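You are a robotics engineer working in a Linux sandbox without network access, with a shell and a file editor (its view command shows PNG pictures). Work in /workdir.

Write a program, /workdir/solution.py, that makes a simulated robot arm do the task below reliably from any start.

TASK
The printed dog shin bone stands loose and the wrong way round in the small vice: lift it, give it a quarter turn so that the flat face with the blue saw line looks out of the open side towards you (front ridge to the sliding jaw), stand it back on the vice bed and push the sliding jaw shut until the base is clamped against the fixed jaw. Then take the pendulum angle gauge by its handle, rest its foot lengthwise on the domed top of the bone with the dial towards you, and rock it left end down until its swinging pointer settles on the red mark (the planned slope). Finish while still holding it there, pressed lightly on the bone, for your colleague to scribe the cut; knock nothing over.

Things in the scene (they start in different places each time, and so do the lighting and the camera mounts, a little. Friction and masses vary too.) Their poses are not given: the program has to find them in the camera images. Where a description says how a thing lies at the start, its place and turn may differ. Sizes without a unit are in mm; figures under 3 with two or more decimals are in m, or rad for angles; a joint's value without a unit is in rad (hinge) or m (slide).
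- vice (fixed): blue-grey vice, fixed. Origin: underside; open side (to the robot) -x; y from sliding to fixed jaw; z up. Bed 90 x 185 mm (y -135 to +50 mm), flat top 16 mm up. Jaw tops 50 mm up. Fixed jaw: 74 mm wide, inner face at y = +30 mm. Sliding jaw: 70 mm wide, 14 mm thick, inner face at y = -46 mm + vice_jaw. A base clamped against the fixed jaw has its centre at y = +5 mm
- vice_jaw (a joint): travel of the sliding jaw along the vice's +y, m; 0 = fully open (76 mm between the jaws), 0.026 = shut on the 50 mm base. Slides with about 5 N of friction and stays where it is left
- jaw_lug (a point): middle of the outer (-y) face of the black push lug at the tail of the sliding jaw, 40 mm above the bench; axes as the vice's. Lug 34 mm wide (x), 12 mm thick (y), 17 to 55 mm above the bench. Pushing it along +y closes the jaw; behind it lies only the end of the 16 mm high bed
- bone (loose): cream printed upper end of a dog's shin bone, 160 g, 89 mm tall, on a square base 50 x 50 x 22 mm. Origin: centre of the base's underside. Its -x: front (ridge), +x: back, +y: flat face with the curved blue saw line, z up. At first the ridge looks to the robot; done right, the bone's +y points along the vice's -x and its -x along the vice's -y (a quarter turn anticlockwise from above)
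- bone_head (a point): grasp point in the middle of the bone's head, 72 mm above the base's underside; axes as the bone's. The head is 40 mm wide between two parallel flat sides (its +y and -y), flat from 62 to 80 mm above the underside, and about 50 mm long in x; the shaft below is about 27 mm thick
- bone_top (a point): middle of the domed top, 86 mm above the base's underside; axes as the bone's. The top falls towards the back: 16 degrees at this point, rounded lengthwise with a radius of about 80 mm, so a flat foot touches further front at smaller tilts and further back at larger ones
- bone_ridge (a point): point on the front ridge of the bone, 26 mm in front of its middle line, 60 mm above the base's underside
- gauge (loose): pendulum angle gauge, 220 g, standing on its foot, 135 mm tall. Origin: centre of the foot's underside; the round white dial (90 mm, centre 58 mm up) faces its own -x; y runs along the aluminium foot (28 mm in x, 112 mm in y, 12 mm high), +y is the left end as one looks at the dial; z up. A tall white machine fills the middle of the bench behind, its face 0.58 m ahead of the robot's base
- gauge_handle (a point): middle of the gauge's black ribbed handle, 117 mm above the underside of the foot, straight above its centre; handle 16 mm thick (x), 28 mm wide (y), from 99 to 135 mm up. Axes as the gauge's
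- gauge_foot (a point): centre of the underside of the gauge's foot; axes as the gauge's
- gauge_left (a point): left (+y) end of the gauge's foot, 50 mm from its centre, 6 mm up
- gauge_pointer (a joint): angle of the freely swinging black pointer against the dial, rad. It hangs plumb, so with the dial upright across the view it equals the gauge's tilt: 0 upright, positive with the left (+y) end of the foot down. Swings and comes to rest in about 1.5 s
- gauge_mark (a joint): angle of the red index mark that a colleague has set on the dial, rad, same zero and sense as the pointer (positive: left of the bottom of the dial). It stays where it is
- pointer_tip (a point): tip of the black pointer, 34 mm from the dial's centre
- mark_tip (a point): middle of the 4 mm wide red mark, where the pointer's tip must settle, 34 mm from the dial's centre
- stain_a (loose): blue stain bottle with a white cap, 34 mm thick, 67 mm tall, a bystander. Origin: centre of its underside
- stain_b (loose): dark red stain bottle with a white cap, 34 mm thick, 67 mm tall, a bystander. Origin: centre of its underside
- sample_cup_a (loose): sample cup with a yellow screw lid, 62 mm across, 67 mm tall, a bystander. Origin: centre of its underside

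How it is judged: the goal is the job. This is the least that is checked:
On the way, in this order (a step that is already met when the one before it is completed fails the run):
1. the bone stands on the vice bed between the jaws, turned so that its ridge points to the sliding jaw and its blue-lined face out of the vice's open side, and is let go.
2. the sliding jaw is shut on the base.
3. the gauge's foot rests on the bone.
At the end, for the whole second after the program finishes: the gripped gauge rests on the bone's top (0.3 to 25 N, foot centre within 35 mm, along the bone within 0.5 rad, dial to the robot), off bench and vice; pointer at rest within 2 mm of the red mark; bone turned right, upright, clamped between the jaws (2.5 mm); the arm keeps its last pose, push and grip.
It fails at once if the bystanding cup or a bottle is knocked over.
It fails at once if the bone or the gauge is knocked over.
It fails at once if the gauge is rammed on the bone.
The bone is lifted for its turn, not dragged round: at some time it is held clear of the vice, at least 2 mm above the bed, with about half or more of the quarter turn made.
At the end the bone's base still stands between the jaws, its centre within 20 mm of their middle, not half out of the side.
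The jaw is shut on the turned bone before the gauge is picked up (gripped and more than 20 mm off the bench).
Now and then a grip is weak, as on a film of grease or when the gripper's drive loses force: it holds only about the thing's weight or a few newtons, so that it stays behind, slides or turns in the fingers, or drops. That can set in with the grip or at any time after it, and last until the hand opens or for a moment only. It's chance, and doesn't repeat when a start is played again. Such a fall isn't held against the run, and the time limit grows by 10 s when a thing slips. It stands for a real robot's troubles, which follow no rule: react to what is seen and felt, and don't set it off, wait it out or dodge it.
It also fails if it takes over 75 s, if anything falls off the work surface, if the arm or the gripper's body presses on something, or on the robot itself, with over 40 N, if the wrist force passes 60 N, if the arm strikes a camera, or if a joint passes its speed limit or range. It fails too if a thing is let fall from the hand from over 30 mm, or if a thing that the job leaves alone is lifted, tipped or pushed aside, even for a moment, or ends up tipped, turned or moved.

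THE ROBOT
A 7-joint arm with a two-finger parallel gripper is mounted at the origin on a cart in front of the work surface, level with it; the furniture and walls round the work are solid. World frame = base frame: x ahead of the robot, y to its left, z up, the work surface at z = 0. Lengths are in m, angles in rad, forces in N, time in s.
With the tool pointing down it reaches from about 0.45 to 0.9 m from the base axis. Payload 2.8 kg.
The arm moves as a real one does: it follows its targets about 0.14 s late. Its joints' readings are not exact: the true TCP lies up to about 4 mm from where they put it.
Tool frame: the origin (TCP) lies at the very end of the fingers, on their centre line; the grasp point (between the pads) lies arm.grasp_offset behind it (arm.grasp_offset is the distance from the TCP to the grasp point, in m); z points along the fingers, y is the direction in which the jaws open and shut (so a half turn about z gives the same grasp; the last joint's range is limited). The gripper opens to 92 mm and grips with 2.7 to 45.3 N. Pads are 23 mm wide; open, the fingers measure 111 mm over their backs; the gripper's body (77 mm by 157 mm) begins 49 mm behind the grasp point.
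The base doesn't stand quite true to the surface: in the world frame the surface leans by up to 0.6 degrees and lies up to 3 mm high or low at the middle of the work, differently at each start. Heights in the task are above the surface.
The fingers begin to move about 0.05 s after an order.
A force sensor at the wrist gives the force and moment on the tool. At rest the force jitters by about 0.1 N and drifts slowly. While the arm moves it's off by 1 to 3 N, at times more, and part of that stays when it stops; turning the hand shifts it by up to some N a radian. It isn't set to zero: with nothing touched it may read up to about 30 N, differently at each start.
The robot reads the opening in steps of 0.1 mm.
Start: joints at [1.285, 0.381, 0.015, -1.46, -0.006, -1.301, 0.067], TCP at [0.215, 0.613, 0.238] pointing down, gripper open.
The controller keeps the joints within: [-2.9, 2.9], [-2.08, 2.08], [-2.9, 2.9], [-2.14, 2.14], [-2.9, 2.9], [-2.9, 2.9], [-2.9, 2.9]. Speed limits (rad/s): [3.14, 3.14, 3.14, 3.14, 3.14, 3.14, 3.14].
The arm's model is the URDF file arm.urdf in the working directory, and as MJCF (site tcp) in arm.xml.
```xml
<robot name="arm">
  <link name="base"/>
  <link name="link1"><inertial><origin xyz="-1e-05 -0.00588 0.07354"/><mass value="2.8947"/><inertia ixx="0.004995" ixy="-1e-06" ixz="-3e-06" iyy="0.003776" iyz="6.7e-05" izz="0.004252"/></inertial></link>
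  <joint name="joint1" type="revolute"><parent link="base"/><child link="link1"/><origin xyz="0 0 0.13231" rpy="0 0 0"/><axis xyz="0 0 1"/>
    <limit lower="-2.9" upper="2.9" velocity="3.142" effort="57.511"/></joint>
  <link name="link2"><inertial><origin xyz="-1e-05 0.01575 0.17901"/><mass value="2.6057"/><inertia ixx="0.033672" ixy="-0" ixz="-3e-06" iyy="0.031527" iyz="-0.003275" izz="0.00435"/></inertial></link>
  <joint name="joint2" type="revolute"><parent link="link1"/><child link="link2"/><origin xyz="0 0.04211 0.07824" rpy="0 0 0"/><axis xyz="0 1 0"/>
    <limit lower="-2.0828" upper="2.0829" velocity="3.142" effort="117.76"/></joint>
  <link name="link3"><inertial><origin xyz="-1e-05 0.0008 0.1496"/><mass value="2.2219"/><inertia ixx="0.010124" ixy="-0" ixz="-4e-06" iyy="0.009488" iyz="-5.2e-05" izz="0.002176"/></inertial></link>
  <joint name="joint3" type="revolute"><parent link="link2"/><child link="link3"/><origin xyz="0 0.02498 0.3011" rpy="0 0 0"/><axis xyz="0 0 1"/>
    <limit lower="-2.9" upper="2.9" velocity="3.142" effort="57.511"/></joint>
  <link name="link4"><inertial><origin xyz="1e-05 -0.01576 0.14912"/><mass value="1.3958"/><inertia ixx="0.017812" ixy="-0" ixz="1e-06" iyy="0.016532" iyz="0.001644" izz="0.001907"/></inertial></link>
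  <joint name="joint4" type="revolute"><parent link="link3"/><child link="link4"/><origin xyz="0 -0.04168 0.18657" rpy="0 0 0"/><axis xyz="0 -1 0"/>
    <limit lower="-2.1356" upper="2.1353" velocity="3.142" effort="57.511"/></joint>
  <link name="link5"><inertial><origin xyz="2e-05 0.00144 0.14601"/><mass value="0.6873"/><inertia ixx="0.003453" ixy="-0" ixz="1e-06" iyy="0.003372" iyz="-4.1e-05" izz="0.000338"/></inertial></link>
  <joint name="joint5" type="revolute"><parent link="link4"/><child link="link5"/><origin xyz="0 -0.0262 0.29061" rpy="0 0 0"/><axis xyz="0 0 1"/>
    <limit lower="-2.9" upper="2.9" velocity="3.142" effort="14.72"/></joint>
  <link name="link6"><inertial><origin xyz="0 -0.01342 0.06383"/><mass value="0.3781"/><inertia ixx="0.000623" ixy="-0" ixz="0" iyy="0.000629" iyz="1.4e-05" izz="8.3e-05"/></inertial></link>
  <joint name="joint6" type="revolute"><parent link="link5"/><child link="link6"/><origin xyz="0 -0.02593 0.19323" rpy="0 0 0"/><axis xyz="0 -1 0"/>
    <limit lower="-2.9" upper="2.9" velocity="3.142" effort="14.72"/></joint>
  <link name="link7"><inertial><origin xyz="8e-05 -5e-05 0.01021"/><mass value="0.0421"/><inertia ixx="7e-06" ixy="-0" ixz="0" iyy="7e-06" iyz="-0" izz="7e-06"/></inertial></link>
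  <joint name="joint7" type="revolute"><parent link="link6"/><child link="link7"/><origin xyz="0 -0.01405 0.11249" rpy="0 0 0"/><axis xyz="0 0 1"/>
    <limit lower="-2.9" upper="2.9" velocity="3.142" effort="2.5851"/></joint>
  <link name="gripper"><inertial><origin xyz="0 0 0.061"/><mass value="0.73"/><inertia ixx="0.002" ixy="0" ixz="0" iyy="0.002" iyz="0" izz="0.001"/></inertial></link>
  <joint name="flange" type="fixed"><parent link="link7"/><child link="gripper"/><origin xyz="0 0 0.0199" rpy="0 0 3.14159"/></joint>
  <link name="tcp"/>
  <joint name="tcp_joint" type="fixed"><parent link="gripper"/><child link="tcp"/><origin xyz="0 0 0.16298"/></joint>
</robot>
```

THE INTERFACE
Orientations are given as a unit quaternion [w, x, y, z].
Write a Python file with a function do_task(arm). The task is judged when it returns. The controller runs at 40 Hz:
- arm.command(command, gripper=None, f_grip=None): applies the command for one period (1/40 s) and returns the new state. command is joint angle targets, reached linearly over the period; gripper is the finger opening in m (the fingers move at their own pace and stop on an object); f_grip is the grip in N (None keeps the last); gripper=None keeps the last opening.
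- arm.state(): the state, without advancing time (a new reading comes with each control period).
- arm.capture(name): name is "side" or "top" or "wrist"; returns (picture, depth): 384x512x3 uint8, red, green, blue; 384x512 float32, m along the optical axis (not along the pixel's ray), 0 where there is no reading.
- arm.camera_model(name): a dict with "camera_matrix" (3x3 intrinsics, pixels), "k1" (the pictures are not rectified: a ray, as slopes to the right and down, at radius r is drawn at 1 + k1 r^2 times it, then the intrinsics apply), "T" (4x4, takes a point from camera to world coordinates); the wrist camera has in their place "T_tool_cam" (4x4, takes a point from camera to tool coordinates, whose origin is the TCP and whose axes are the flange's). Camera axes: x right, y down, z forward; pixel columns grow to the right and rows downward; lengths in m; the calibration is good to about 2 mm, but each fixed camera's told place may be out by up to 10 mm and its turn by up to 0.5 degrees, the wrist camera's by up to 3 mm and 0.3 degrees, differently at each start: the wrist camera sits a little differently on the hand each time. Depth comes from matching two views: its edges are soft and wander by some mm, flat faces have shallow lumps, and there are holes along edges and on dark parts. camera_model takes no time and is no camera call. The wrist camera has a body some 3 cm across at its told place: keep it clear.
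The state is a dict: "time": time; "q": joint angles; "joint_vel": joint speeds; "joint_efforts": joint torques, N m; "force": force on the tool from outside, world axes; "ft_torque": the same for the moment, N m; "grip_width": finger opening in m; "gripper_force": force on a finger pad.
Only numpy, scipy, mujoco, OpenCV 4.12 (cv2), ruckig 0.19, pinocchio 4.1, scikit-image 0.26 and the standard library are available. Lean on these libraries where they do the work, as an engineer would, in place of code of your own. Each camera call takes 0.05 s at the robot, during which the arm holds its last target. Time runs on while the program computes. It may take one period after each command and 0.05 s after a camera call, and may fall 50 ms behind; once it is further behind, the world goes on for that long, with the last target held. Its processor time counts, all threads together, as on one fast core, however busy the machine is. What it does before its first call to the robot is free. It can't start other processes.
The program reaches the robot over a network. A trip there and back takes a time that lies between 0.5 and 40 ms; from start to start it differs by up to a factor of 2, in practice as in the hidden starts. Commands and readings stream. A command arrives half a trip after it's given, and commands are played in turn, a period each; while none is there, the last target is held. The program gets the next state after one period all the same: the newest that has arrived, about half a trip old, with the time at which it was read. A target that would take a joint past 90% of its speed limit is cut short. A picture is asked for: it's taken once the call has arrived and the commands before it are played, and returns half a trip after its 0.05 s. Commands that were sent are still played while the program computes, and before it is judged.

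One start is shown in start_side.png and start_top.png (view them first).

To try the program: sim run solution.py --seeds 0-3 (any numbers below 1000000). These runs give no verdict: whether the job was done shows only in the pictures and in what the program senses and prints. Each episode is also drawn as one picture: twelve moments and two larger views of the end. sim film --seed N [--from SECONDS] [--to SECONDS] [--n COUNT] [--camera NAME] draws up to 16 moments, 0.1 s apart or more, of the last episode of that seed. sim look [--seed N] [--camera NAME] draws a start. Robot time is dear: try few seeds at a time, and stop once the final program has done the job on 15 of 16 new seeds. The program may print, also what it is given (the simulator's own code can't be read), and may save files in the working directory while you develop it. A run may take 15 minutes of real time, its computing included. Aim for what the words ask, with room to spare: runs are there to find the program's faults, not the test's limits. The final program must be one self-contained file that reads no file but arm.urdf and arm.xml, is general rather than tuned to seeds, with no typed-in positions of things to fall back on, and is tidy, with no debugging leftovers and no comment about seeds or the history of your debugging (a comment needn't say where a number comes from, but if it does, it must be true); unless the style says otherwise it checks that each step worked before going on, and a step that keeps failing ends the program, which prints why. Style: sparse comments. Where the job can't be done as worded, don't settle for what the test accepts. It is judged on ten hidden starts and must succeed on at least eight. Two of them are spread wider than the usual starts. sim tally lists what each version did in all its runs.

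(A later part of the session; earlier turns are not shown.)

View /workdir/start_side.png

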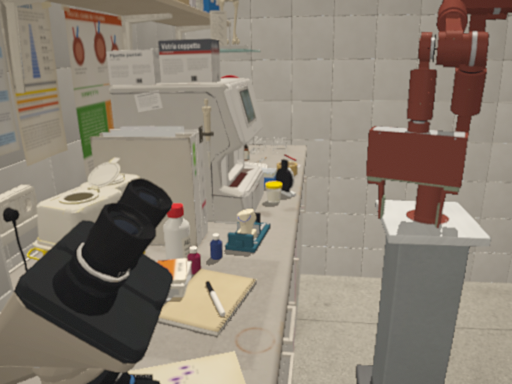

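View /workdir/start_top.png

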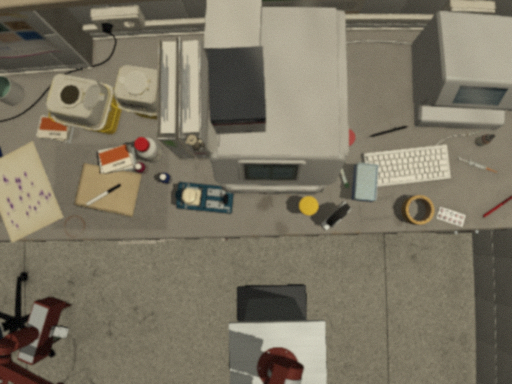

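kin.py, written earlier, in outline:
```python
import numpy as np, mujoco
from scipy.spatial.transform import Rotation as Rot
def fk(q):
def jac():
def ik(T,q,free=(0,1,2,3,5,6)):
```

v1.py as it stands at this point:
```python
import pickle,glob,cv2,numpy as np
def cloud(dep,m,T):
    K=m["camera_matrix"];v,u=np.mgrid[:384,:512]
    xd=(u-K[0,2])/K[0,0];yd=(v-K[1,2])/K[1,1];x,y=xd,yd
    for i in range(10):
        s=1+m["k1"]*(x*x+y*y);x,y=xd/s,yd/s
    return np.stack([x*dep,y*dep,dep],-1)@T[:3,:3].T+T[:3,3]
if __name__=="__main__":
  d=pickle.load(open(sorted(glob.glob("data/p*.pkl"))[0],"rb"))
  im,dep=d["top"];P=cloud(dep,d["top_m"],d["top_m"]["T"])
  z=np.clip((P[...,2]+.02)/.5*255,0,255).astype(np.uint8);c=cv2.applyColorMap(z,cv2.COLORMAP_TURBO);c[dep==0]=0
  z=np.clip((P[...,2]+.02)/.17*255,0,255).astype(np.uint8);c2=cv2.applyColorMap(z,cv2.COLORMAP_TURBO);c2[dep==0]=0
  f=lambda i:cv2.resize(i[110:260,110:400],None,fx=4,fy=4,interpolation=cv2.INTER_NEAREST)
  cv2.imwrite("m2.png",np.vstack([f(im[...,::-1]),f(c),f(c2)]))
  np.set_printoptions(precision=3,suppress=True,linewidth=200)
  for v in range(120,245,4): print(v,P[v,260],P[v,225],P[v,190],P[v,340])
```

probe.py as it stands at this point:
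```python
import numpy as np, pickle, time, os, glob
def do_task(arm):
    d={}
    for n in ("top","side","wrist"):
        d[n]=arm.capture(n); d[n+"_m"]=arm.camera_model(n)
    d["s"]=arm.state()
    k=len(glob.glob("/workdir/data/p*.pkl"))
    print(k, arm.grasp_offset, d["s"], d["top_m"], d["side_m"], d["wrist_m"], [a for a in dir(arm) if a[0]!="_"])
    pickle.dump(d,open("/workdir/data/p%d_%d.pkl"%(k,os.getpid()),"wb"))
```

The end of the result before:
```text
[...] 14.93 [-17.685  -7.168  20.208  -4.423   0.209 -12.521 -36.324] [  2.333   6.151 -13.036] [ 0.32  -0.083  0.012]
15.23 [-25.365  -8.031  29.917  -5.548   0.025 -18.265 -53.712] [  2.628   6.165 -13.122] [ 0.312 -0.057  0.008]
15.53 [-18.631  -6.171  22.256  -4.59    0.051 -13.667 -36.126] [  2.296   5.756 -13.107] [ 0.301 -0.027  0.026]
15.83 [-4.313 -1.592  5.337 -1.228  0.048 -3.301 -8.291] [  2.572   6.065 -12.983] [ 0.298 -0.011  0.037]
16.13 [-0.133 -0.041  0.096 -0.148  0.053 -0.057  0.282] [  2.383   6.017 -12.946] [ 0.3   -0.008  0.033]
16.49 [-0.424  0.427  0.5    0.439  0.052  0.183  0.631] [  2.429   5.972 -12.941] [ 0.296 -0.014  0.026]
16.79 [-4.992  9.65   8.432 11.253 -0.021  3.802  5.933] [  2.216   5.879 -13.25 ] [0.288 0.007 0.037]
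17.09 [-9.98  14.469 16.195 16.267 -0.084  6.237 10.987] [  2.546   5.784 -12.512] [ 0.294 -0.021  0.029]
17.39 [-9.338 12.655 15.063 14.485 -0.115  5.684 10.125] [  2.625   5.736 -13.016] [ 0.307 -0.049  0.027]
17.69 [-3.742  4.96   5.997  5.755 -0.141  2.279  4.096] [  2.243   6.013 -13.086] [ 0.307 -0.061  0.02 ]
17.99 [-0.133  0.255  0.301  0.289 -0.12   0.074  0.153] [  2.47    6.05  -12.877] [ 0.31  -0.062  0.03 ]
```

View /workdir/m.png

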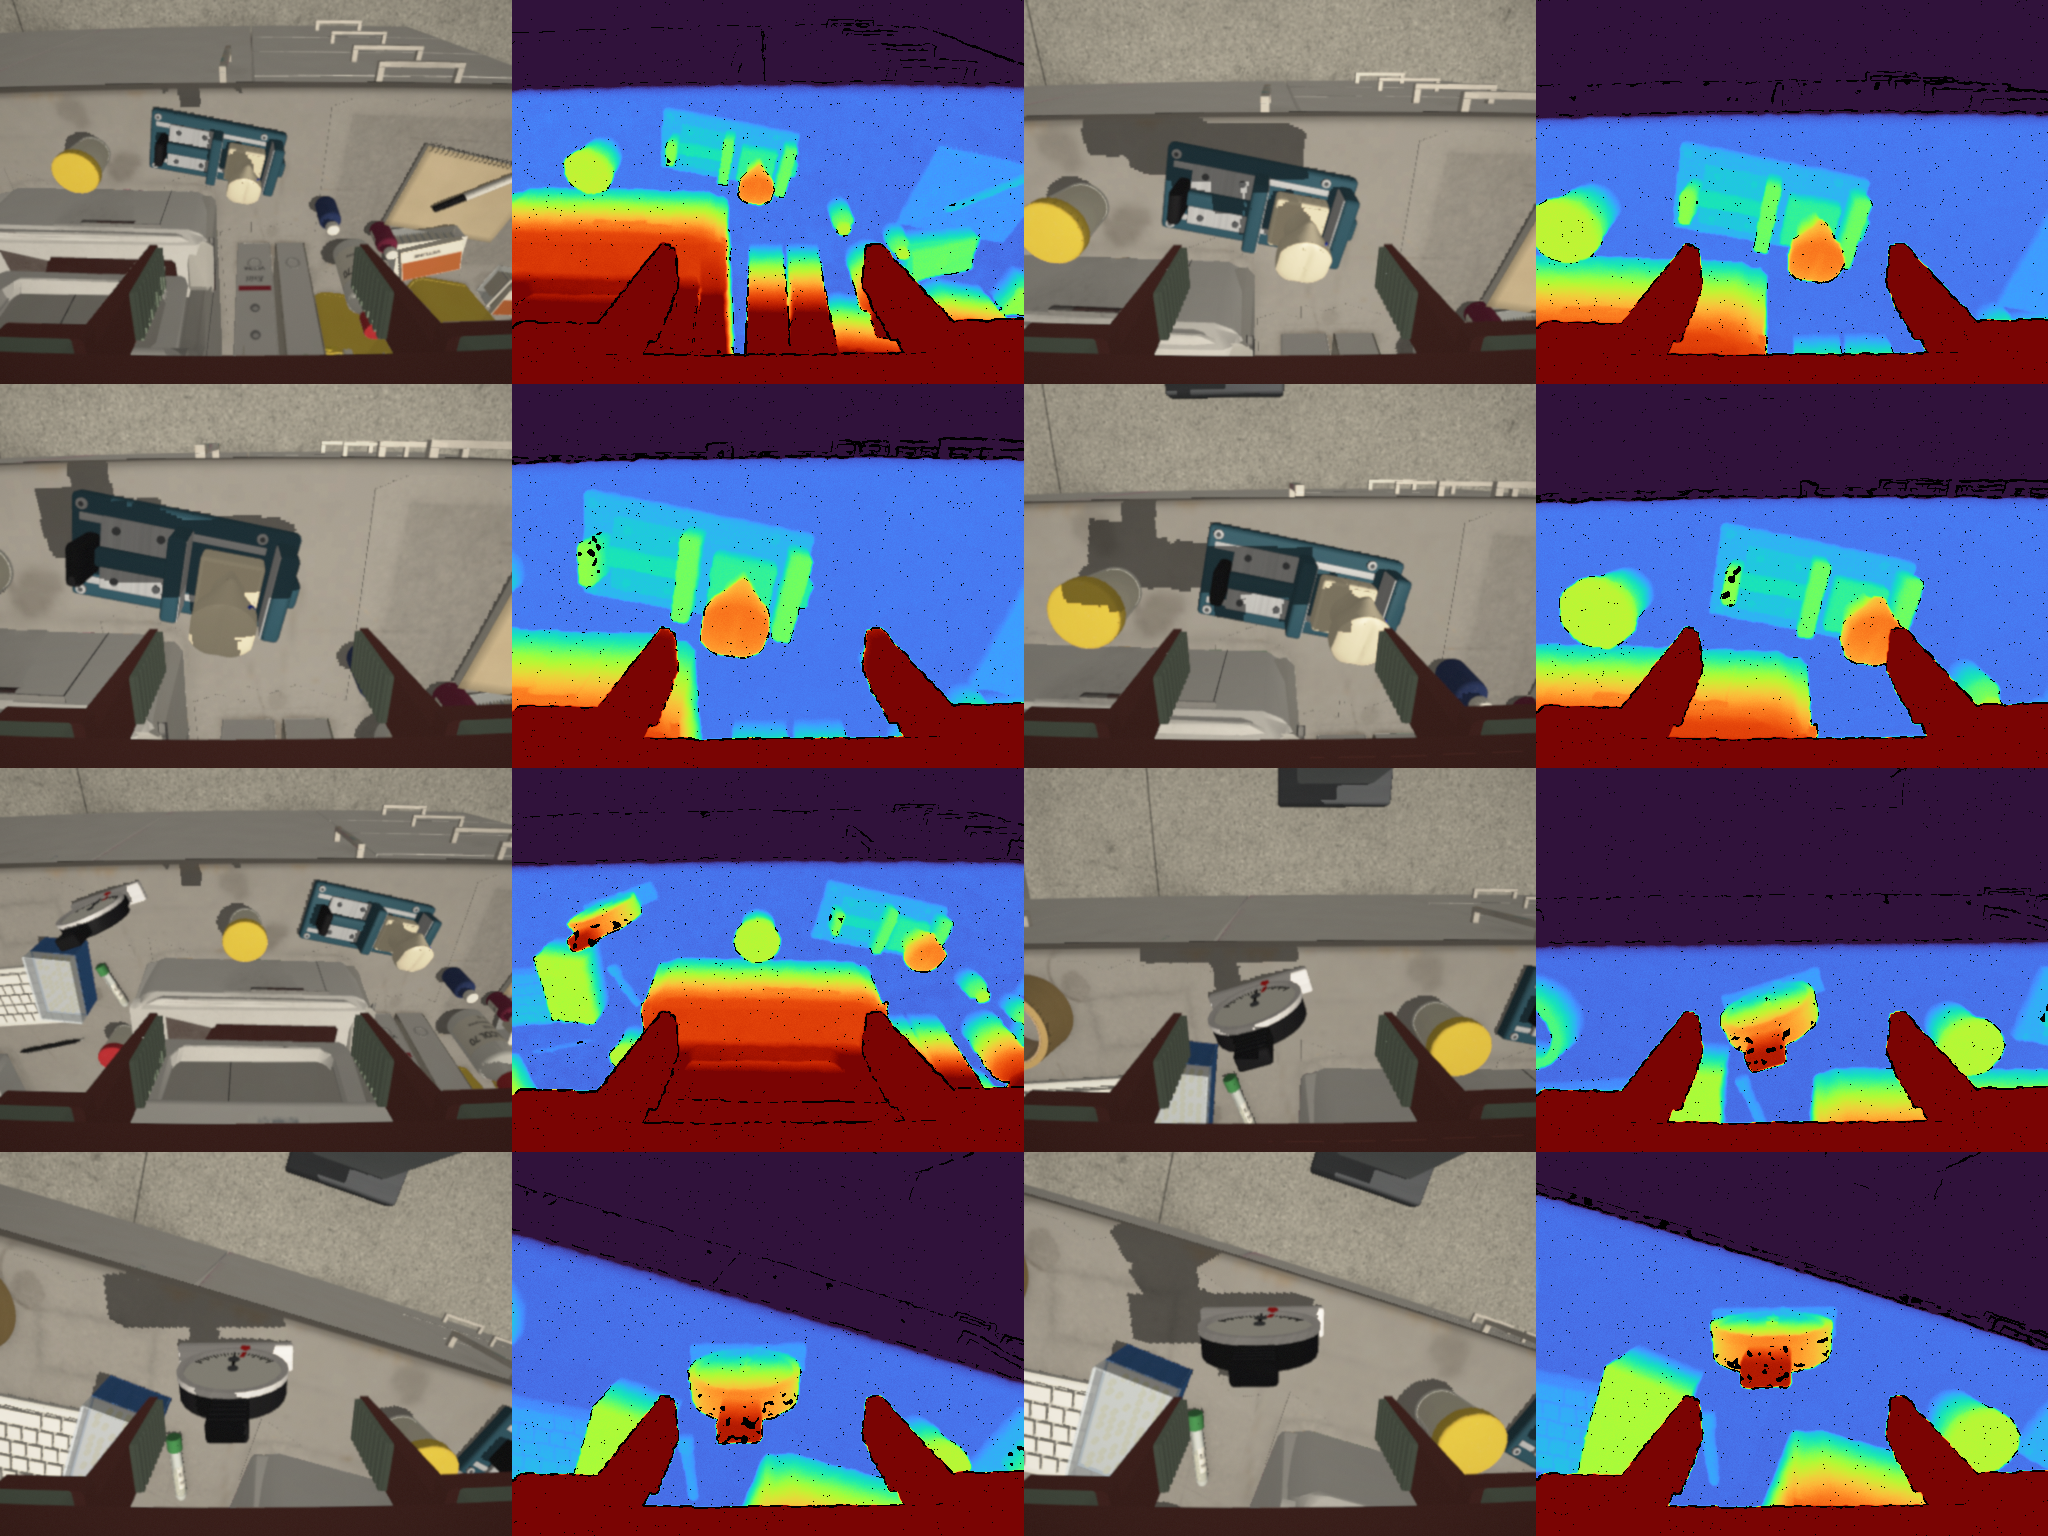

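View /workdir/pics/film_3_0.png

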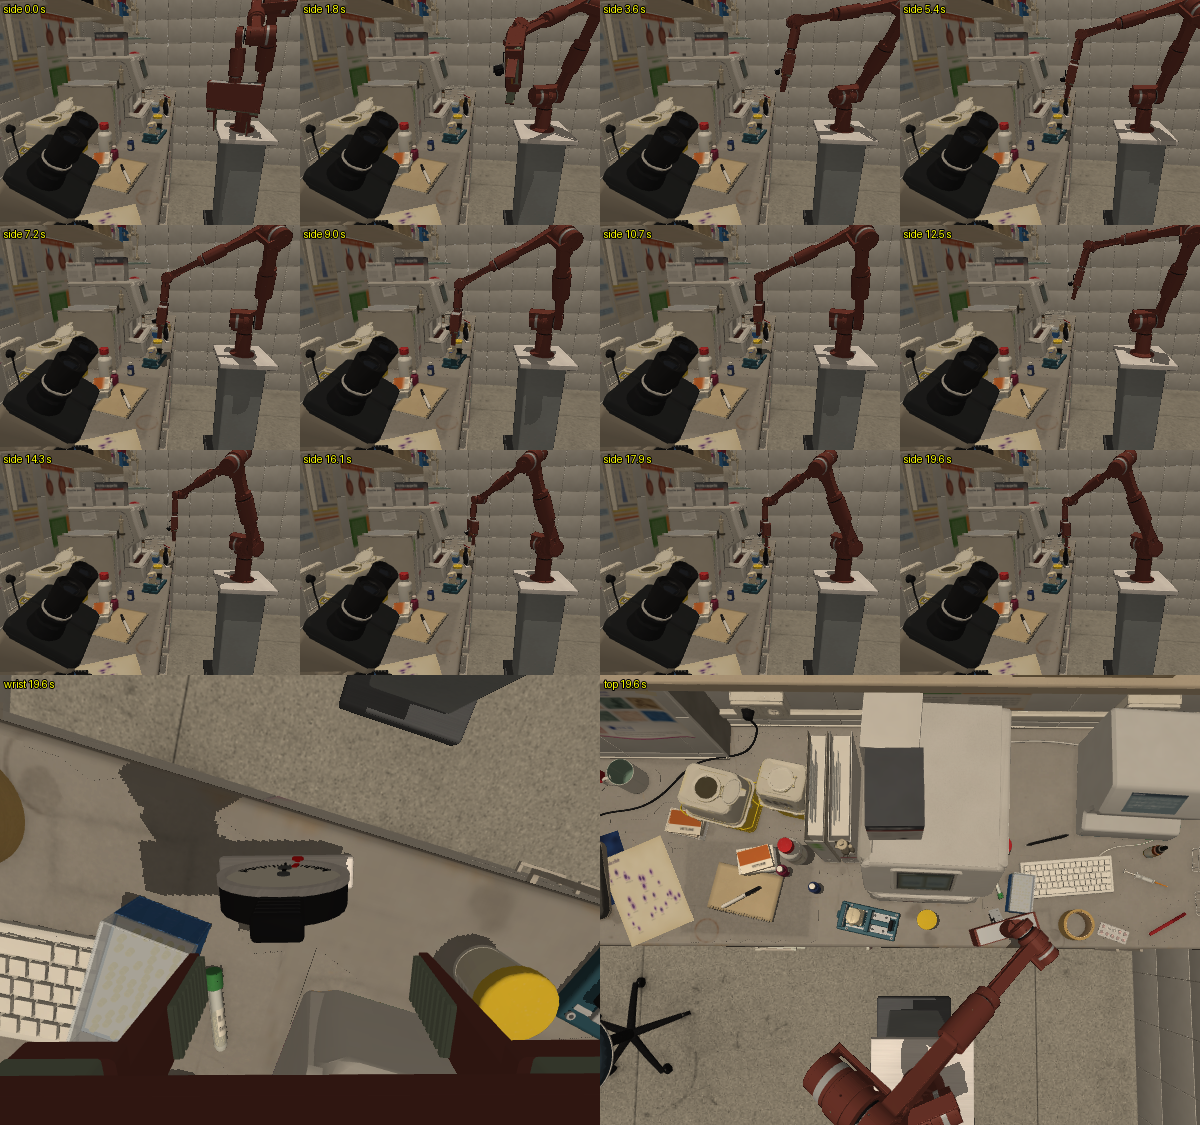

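```bash
cd /workdir; cat > v3.py <<'E'
from kin import *
from v1 import cloud
import pickle,cv2
d=pickle.load(open("data/a0.pkl","rb"));m=d["m"]["wrist"]
S=d["shots"]
def crop(i,u,v,w=150,h=120,f=6): return cv2.resize(S[i][0][0][v:v+h,u:u+w,::-1],None,fx=f,fy=f,interpolation=cv2.INTER_CUBIC)
cv2.imwrite("m.png",np.vstack([np.hstack([crop(5,160,185),crop(6,160,175)]),np.hstack([crop(7,165,130),crop(2,165,160)])]))
Ps=[];Cs=[]
for (im,dep),s in S:
    P=cloud(dep,m,fk(s["q"])@m["T_tool_cam"]);Pt=cloud(dep,m,m["T_tool_cam"])
    ok=(dep>0)&(Pt[...,2]>.004)
    Ps.append(P[ok]);Cs.append(im[ok])
    b=P[ok&(abs(P[...,2])<.008)&(P[...,0]>.46)&(P[...,0]<.57)];A=np.c_[b[:,:2]-[.5,0],np.ones(len(b))];c=np.linalg.lstsq(A,b[:,2],rcond=None)[0];print(c*1000,np.std(A@c-b[:,2])*1000)
for n in("top","side"):
    im,dep=d[n];P=cloud(dep,d["m"][n],d["m"][n]["T"]);Ps.append(P[dep>0]);Cs.append(im[dep>0])
pickle.dump((Ps,Cs),open("data/c0.pkl","wb"))
for name,P in (("wrist",np.vstack(Ps[:8])),("top",Ps[8]),("side",Ps[9])):
  print(name);ys=np.arange(-.3,.42,.03);print("    "," ".join("%4d"%(y*1000) for y in ys))
  for z in np.arange(.50,.07,-.03):
    r=[]
    for y in ys:
        k=P[(abs(P[:,2]-z)<.015)&(abs(P[:,1]-y)<.015)&(P[:,0]>.555)&(P[:,0]<.8),0]
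        r.append("%4d"%(np.sort(k)[2]*1000) if len(k)>4 else "   .")
    print("%4d"%(z*1000)," ".join(r))
# gripper in tool frame
(im,dep),s=S[0];Pt=cloud(dep,m,m["T_tool_cam"]);g=Pt[(dep>0)&(Pt[...,2]<.01)]
im=np.zeros((500,1400,3),np.uint8)
for p in g: im[int(450+p[2]*5000)%500,int(500+p[1]*5000)%1400]=255;im[int(450+p[2]*5000)%500,int(1150+p[0]*5000)%1400]=255
for k in range(0,500,50): im[k,::4]=(0,255,0)
for k in range(0,1400,50): im[::4,k]=(0,255,0)
cv2.imwrite("m2.png",im)
E
python v3.py
```

View /workdir/m.png

View /workdir/m2.png

```text
[-1.292 -2.788  5.774] 0.9081827298320077
[-2.721 -0.576  5.331] 0.7488730415499878
[-2.699 -0.428  5.712] 0.7205652382066685
[-2.451  0.344  4.927] 0.7550785272349454
[-4.204 -1.811  3.788] 0.9997362437225946
[-3.667  1.098  3.262] 0.9467561660057424
[-3.131  1.677  3.484] 0.8673716841109472
[-2.084  1.836  3.604] 0.8302275244068892
wrist
     -300 -270 -240 -210 -180 -150 -120  -90  -60  -30    0   29   59   89  119  149  179  209  239  269  299  329  359  389
 500    .    .    .    .    .    .    .    .    .    .    .    .    .    .    .    .    .    .    .    .    .    .    .    .
 470    .    .    .    .    .    .    .    .    .    .    .    .    .    .    .    .    .    .    .    .    .    .    .    .
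 439    .    .    .    .    .    .    .    .    .    .    .    .    .    .    .    .    .    .    .    .    .    .    .    .
 409    .    .    .    .    .    .    .    .    .    .    .    .    .    .    .    .    .    .    .    .    .    .    .    .
 379    .    .    .    .    .    .    .    .    .    .    .    .    .    .    .    .    .    .    .    .    .    .    .    .
 349    .    .    .    .    .    .    .    .    .    .    .    .    .    .    .    .    .    .    .    .    .    .    .    .
 319    .    .    .    .    .    .    .    .    .    .    .    .    .    .    .    .    .    .    .    .    .    .    .    .
 289    .    .    .    .    .    .    .  558  566  567  565  564  564  568  562  565    .    .    .  568    .    .    .    .
 259    .    .    .    .    .    .    .  570  571  572  573  572  573  575  576  582    .  575    .    .    .    .    .    .
 229    .    .    .    .    .    .  621  601  638  649  621  633    .  633  592  630    .  679  606  682  680    .    .    .
 199    .    .    .    .    .    .  618  650  652  655  651  653  670  643  618  640    .  683  665  690  689    .    .    .
 169    .    .    .    .    .  691  619  639  674  674  665  638  615  557  558  558    .  695  696  681  682  574  700  691
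 139    .    .    .    .    .  562  568  577  580  568  561  559  568  558  556  563  563  645  570  585  559  702  679  605
 109  561  560    .    .  588  563  558  556  557  568  565  563  559  559  559  570  557  659  691  560  630  614  581  685
  79  555  555  589  633  591  566  563  562  557  561  568  561  556  569  560  558  558  555  559  580  588  601  615  683
top
     -300 -270 -240 -210 -180 -150 -120  -90  -60  -30    0   29   59   89  119  149  179  209  239  269  299  329  359  389
 500    .    .    .    .    .    .    .    .    .    .    .  680  682  681  680  690    .    .    .    .    .    .    .    .
 470    .    .    .    .    .    .    .    .    .    .    .  679  681  681  651  672    .    .    .    .    .    .    .    .
 439    .    .    .    .  637  611  609  613  613  611  613  615  616  619  621  623    .    .    .    .    .    .    .    .
 409    .    .    .    .  664  602  601  605  605  603  603  608  610  612  613  617    .  677    .    .    .    .    .    .
 379    .    .    .    .  753  594  596  599  596  594  597  601  602  604  607  609  679  672    .    .    .    .    .    .
 349    .    .    .    .    .  590  590  592  590  587  588  592  593  595  602  600  682  673    .    .    .    .    .    .
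 319    .    .    .    .    .  583  582  583  584  583  583  587  588  591  593  593  681  674  702  706  704    .    .    .
 289    .    .    .    .    .  579  578  579  581  581  579  584  586  588  588  589  683  677  701  704  704  754    .    .
 259    .    .    .    .    .    .  578  581  581  581  581  584  586    .  590  590  689  777  699  702  704    .    .    .
 229    .    .    .    .    .    .    .    .    .    .    .    .    .    .    .    .  694    .  699  701  704    .    .    .
 199    .    .    .    .    .    .    .    .    .    .    .    .    .    .    .    .  719  696  699  700  703    .    .    .
 169    .    .    .    .    .    .    .  584    .    .    .    .    .    .  593    .  666    .  698  700  701    .    .  709
 139    .    .    .    .    .    .  581  584  584  585  585  587  585  590  593  594    .  694  701  701  701    .    .  700
 109    .    .    .    .    .  580  574  574  578  577  580  580  577  581  584  590    .  700  699  701  701    .  710  696
  79  557  557    .    .    .  577  573  573  576  576  578  580  576  579  582  588    .  699  699  702  702  618  708  694
side
     -300 -270 -240 -210 -180 -150 -120  -90  -60  -30    0   29   59   89  119  149  179  209  239  269  299  329  359  389
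 500    .    .    .    .    .    .    .    .    .    .    .  684  679  678  678  679    .    .    .    .    .    .    .    .
 470    .    .    .    .    .    .    .    .    .    .    .  683  678  677  678  679    .    .    .    .    .    .    .    .
 439    .    .    .    .    .    .    .  635  623  619  622  620  622  622  623  628  668    .    .    .    .    .    .    .
 409    .    .    .    .    .    .  612  609  607  607  606  608  608  610  613  614  658    .    .    .    .    .    .    .
 379    .    .    .    .    .    .  601  598  597  597  598  598  600  603  607  608  646  671    .    .    .    .    .    .
 349    .    .    .    .    .    .  596  591  590  589  590  592  594  597  599  599  625  673    .    .    .    .    .    .
 319    .    .    .    .    .    .  585  582  581  580  581  583  584  585  590  591  606  674  701  700  700    .    .    .
 289    .    .    .    .    .    .  576  573  574  575  572  573  580  581  582  585  598  670  698  698  697  710    .    .
 259    .    .    .    .    .    .    .  571  571  572  572  577  579    .  582  585  598  678  695  695  695  705    .    .
 229    .    .    .    .    .    .    .    .    .    .    .    .    .    .  617  617  646  677  694  695  695  706    .    .
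 199    .    .    .    .    .    .    .    .    .    .    .    .    .    .  650  654  666  696  697  698  699  712    .    .
 169    .    .    .    .    .    .  642  653  674  674  672    .    .  655  648  653  665  698  696  697  697  709    .  716
 139    .    .    .    .    .  646  642  641  644  646  646  648  647  648  647  651  662  696  696  697  697  705  712  704
 109    .    .    .    .    .  582  573  571  569  570  569  570  571  572  575  580  597  697  696  696  696  700  707  694
  79    .    .    .    .    .    .  567  565  565  565  566  567  569  571  575  577  593  698  697  697  697  703  700  691
```

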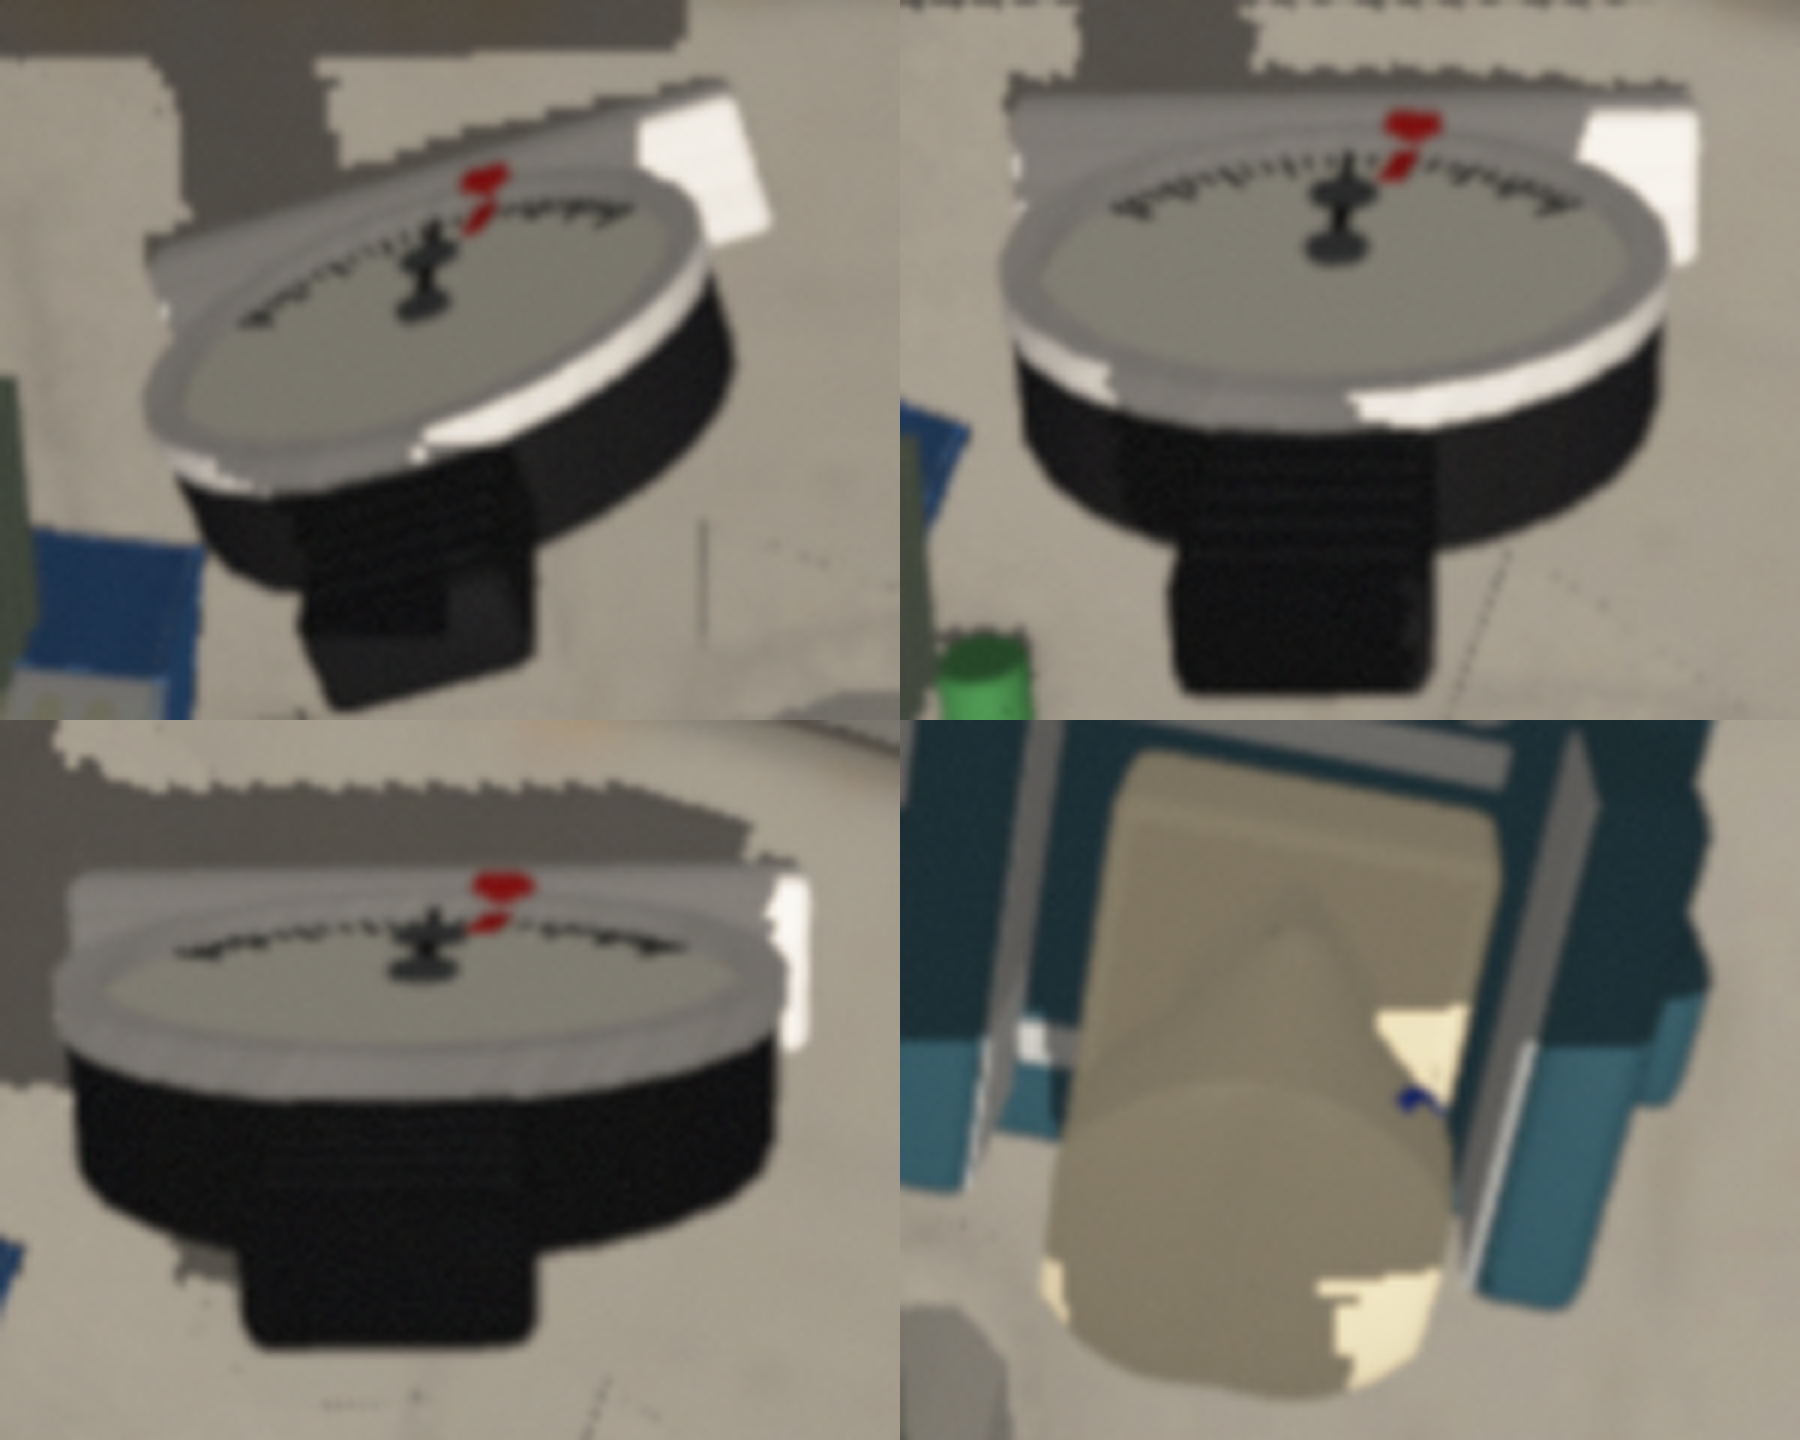

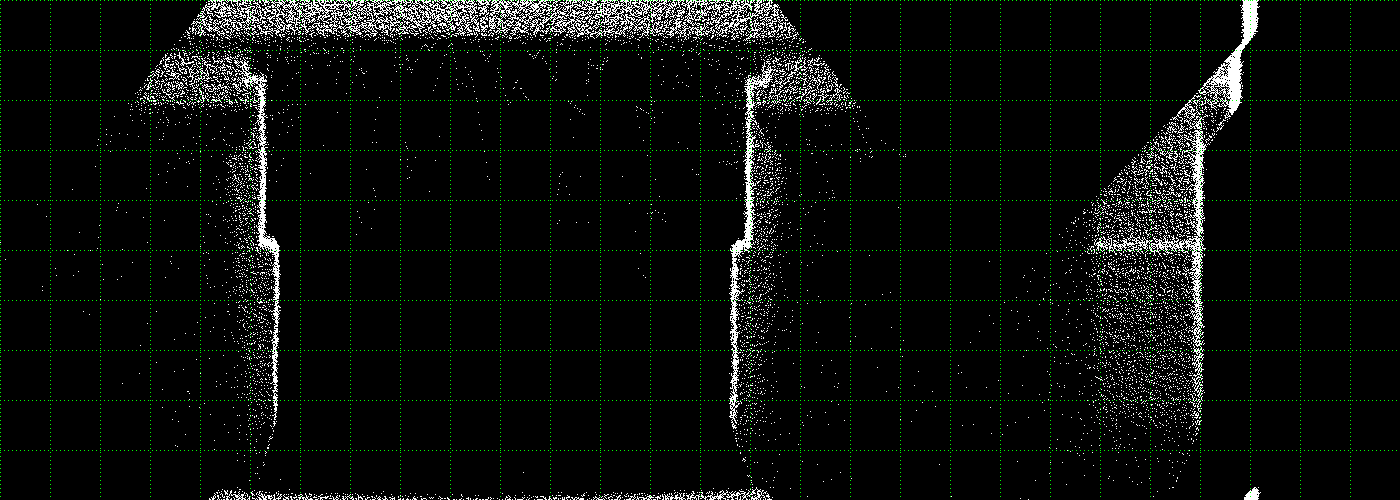

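```bash
cd /workdir; mkdir -p tops; for s in $(seq 0 47); do f=$(sim look --seed $s --camera top | awk '{print $2}'); mv $f tops/$s.png; done
cat > v4.py <<'E'
from kin import *
from v1 import cloud
import pickle,cv2,glob
d=pickle.load(open("data/a0.pkl","rb"));m=d["m"]["top"]
ref=cv2.imread("tops/0.png");K=m["camera_matrix"];dist=np.array([m["k1"],0,0,0.])
P=cloud(d["top"][1],m,m["T"]);sift=cv2.SIFT_create(contrastThreshold=.02)
g=lambda i:cv2.resize(cv2.cvtColor(i,6),None,fx=2,fy=2,interpolation=cv2.INTER_CUBIC)
k0,d0=sift.detectAndCompute(g(ref),None);out=[]
for s in range(48):
    im=cv2.imread(f"tops/{s}.png");k,dd=sift.detectAndCompute(g(im),None)
    mm=[a for a,b in cv2.BFMatcher().knnMatch(d0,dd,k=2) if a.distance<.7*b.distance]
    u0=np.array([k0[a.queryIdx].pt for a in mm])/2-.25;u=np.array([k[a.trainIdx].pt for a in mm])/2-.25
    i=u0.round().astype(int);ok=d["top"][1][i[:,1],i[:,0]]>0;X=P[i[:,1],i[:,0]][ok];u=u[ok]
    _,r,t,inl=cv2.solvePnPRansac(X,u,K,dist,reprojectionError=1.2)
    xs,ys=np.meshgrid(np.arange(.66,.42,-.001),np.arange(.38,-.32,-.001),indexing="ij")
    uv=cv2.projectPoints(np.c_[xs.ravel(),ys.ravel(),np.full(xs.size,.09)],r,t,K,dist)[0].reshape(*xs.shape,2).astype(np.float32)
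    o=cv2.remap(im,uv[...,0],uv[...,1],cv2.INTER_CUBIC)
    for x in (.5,.55):o[int((.66-x)*1000),::3]=(0,255,0)
    for y in (.25,.2,.15,0,-.2):o[::3,int((.38-y)*1000)]=(0,255,0)
    cv2.putText(o,f"{s} {len(inl)}",(5,20),0,.7,(0,0,255),2);out.append(cv2.resize(o,None,fx=.7,fy=.7,interpolation=cv2.INTER_AREA))
cv2.imwrite("m.png",np.vstack([np.hstack(out[i:i+4]) for i in range(0,48,4)]))
im=np.zeros((1000,1400,3),np.uint8)
for f in glob.glob("data/p*.pkl")[:1]:
  d=pickle.load(open(f,"rb"));Ti=np.linalg.inv(fk(d["s"]["q"]))
  for n,c in (("side",(255,255,255)),("top",(0,200,255))):
    Pt=cloud(d[n][1],d[n+"_m"],Ti@d[n+"_m"]["T"]);G=Pt[(d[n][1]>0)&(abs(Pt[...,0])<.13)&(abs(Pt[...,1])<.13)&(Pt[...,2]<.02)&(Pt[...,2]>-.37)]
    for p in G: cv2.circle(im,(int(350+p[1]*2500),int(950+p[2]*2500)),1,c);cv2.circle(im,(int(1050+p[0]*2500),int(950+p[2]*2500)),1,c)
for k in range(0,1000,50): im[k,::4]=(0,255,0)
for k in range(0,1400,50): im[::4,k]=(0,255,0)
cv2.imwrite("m2.png",im)
E
python v4.py
```

View /workdir/m.png

View /workdir/m2.png

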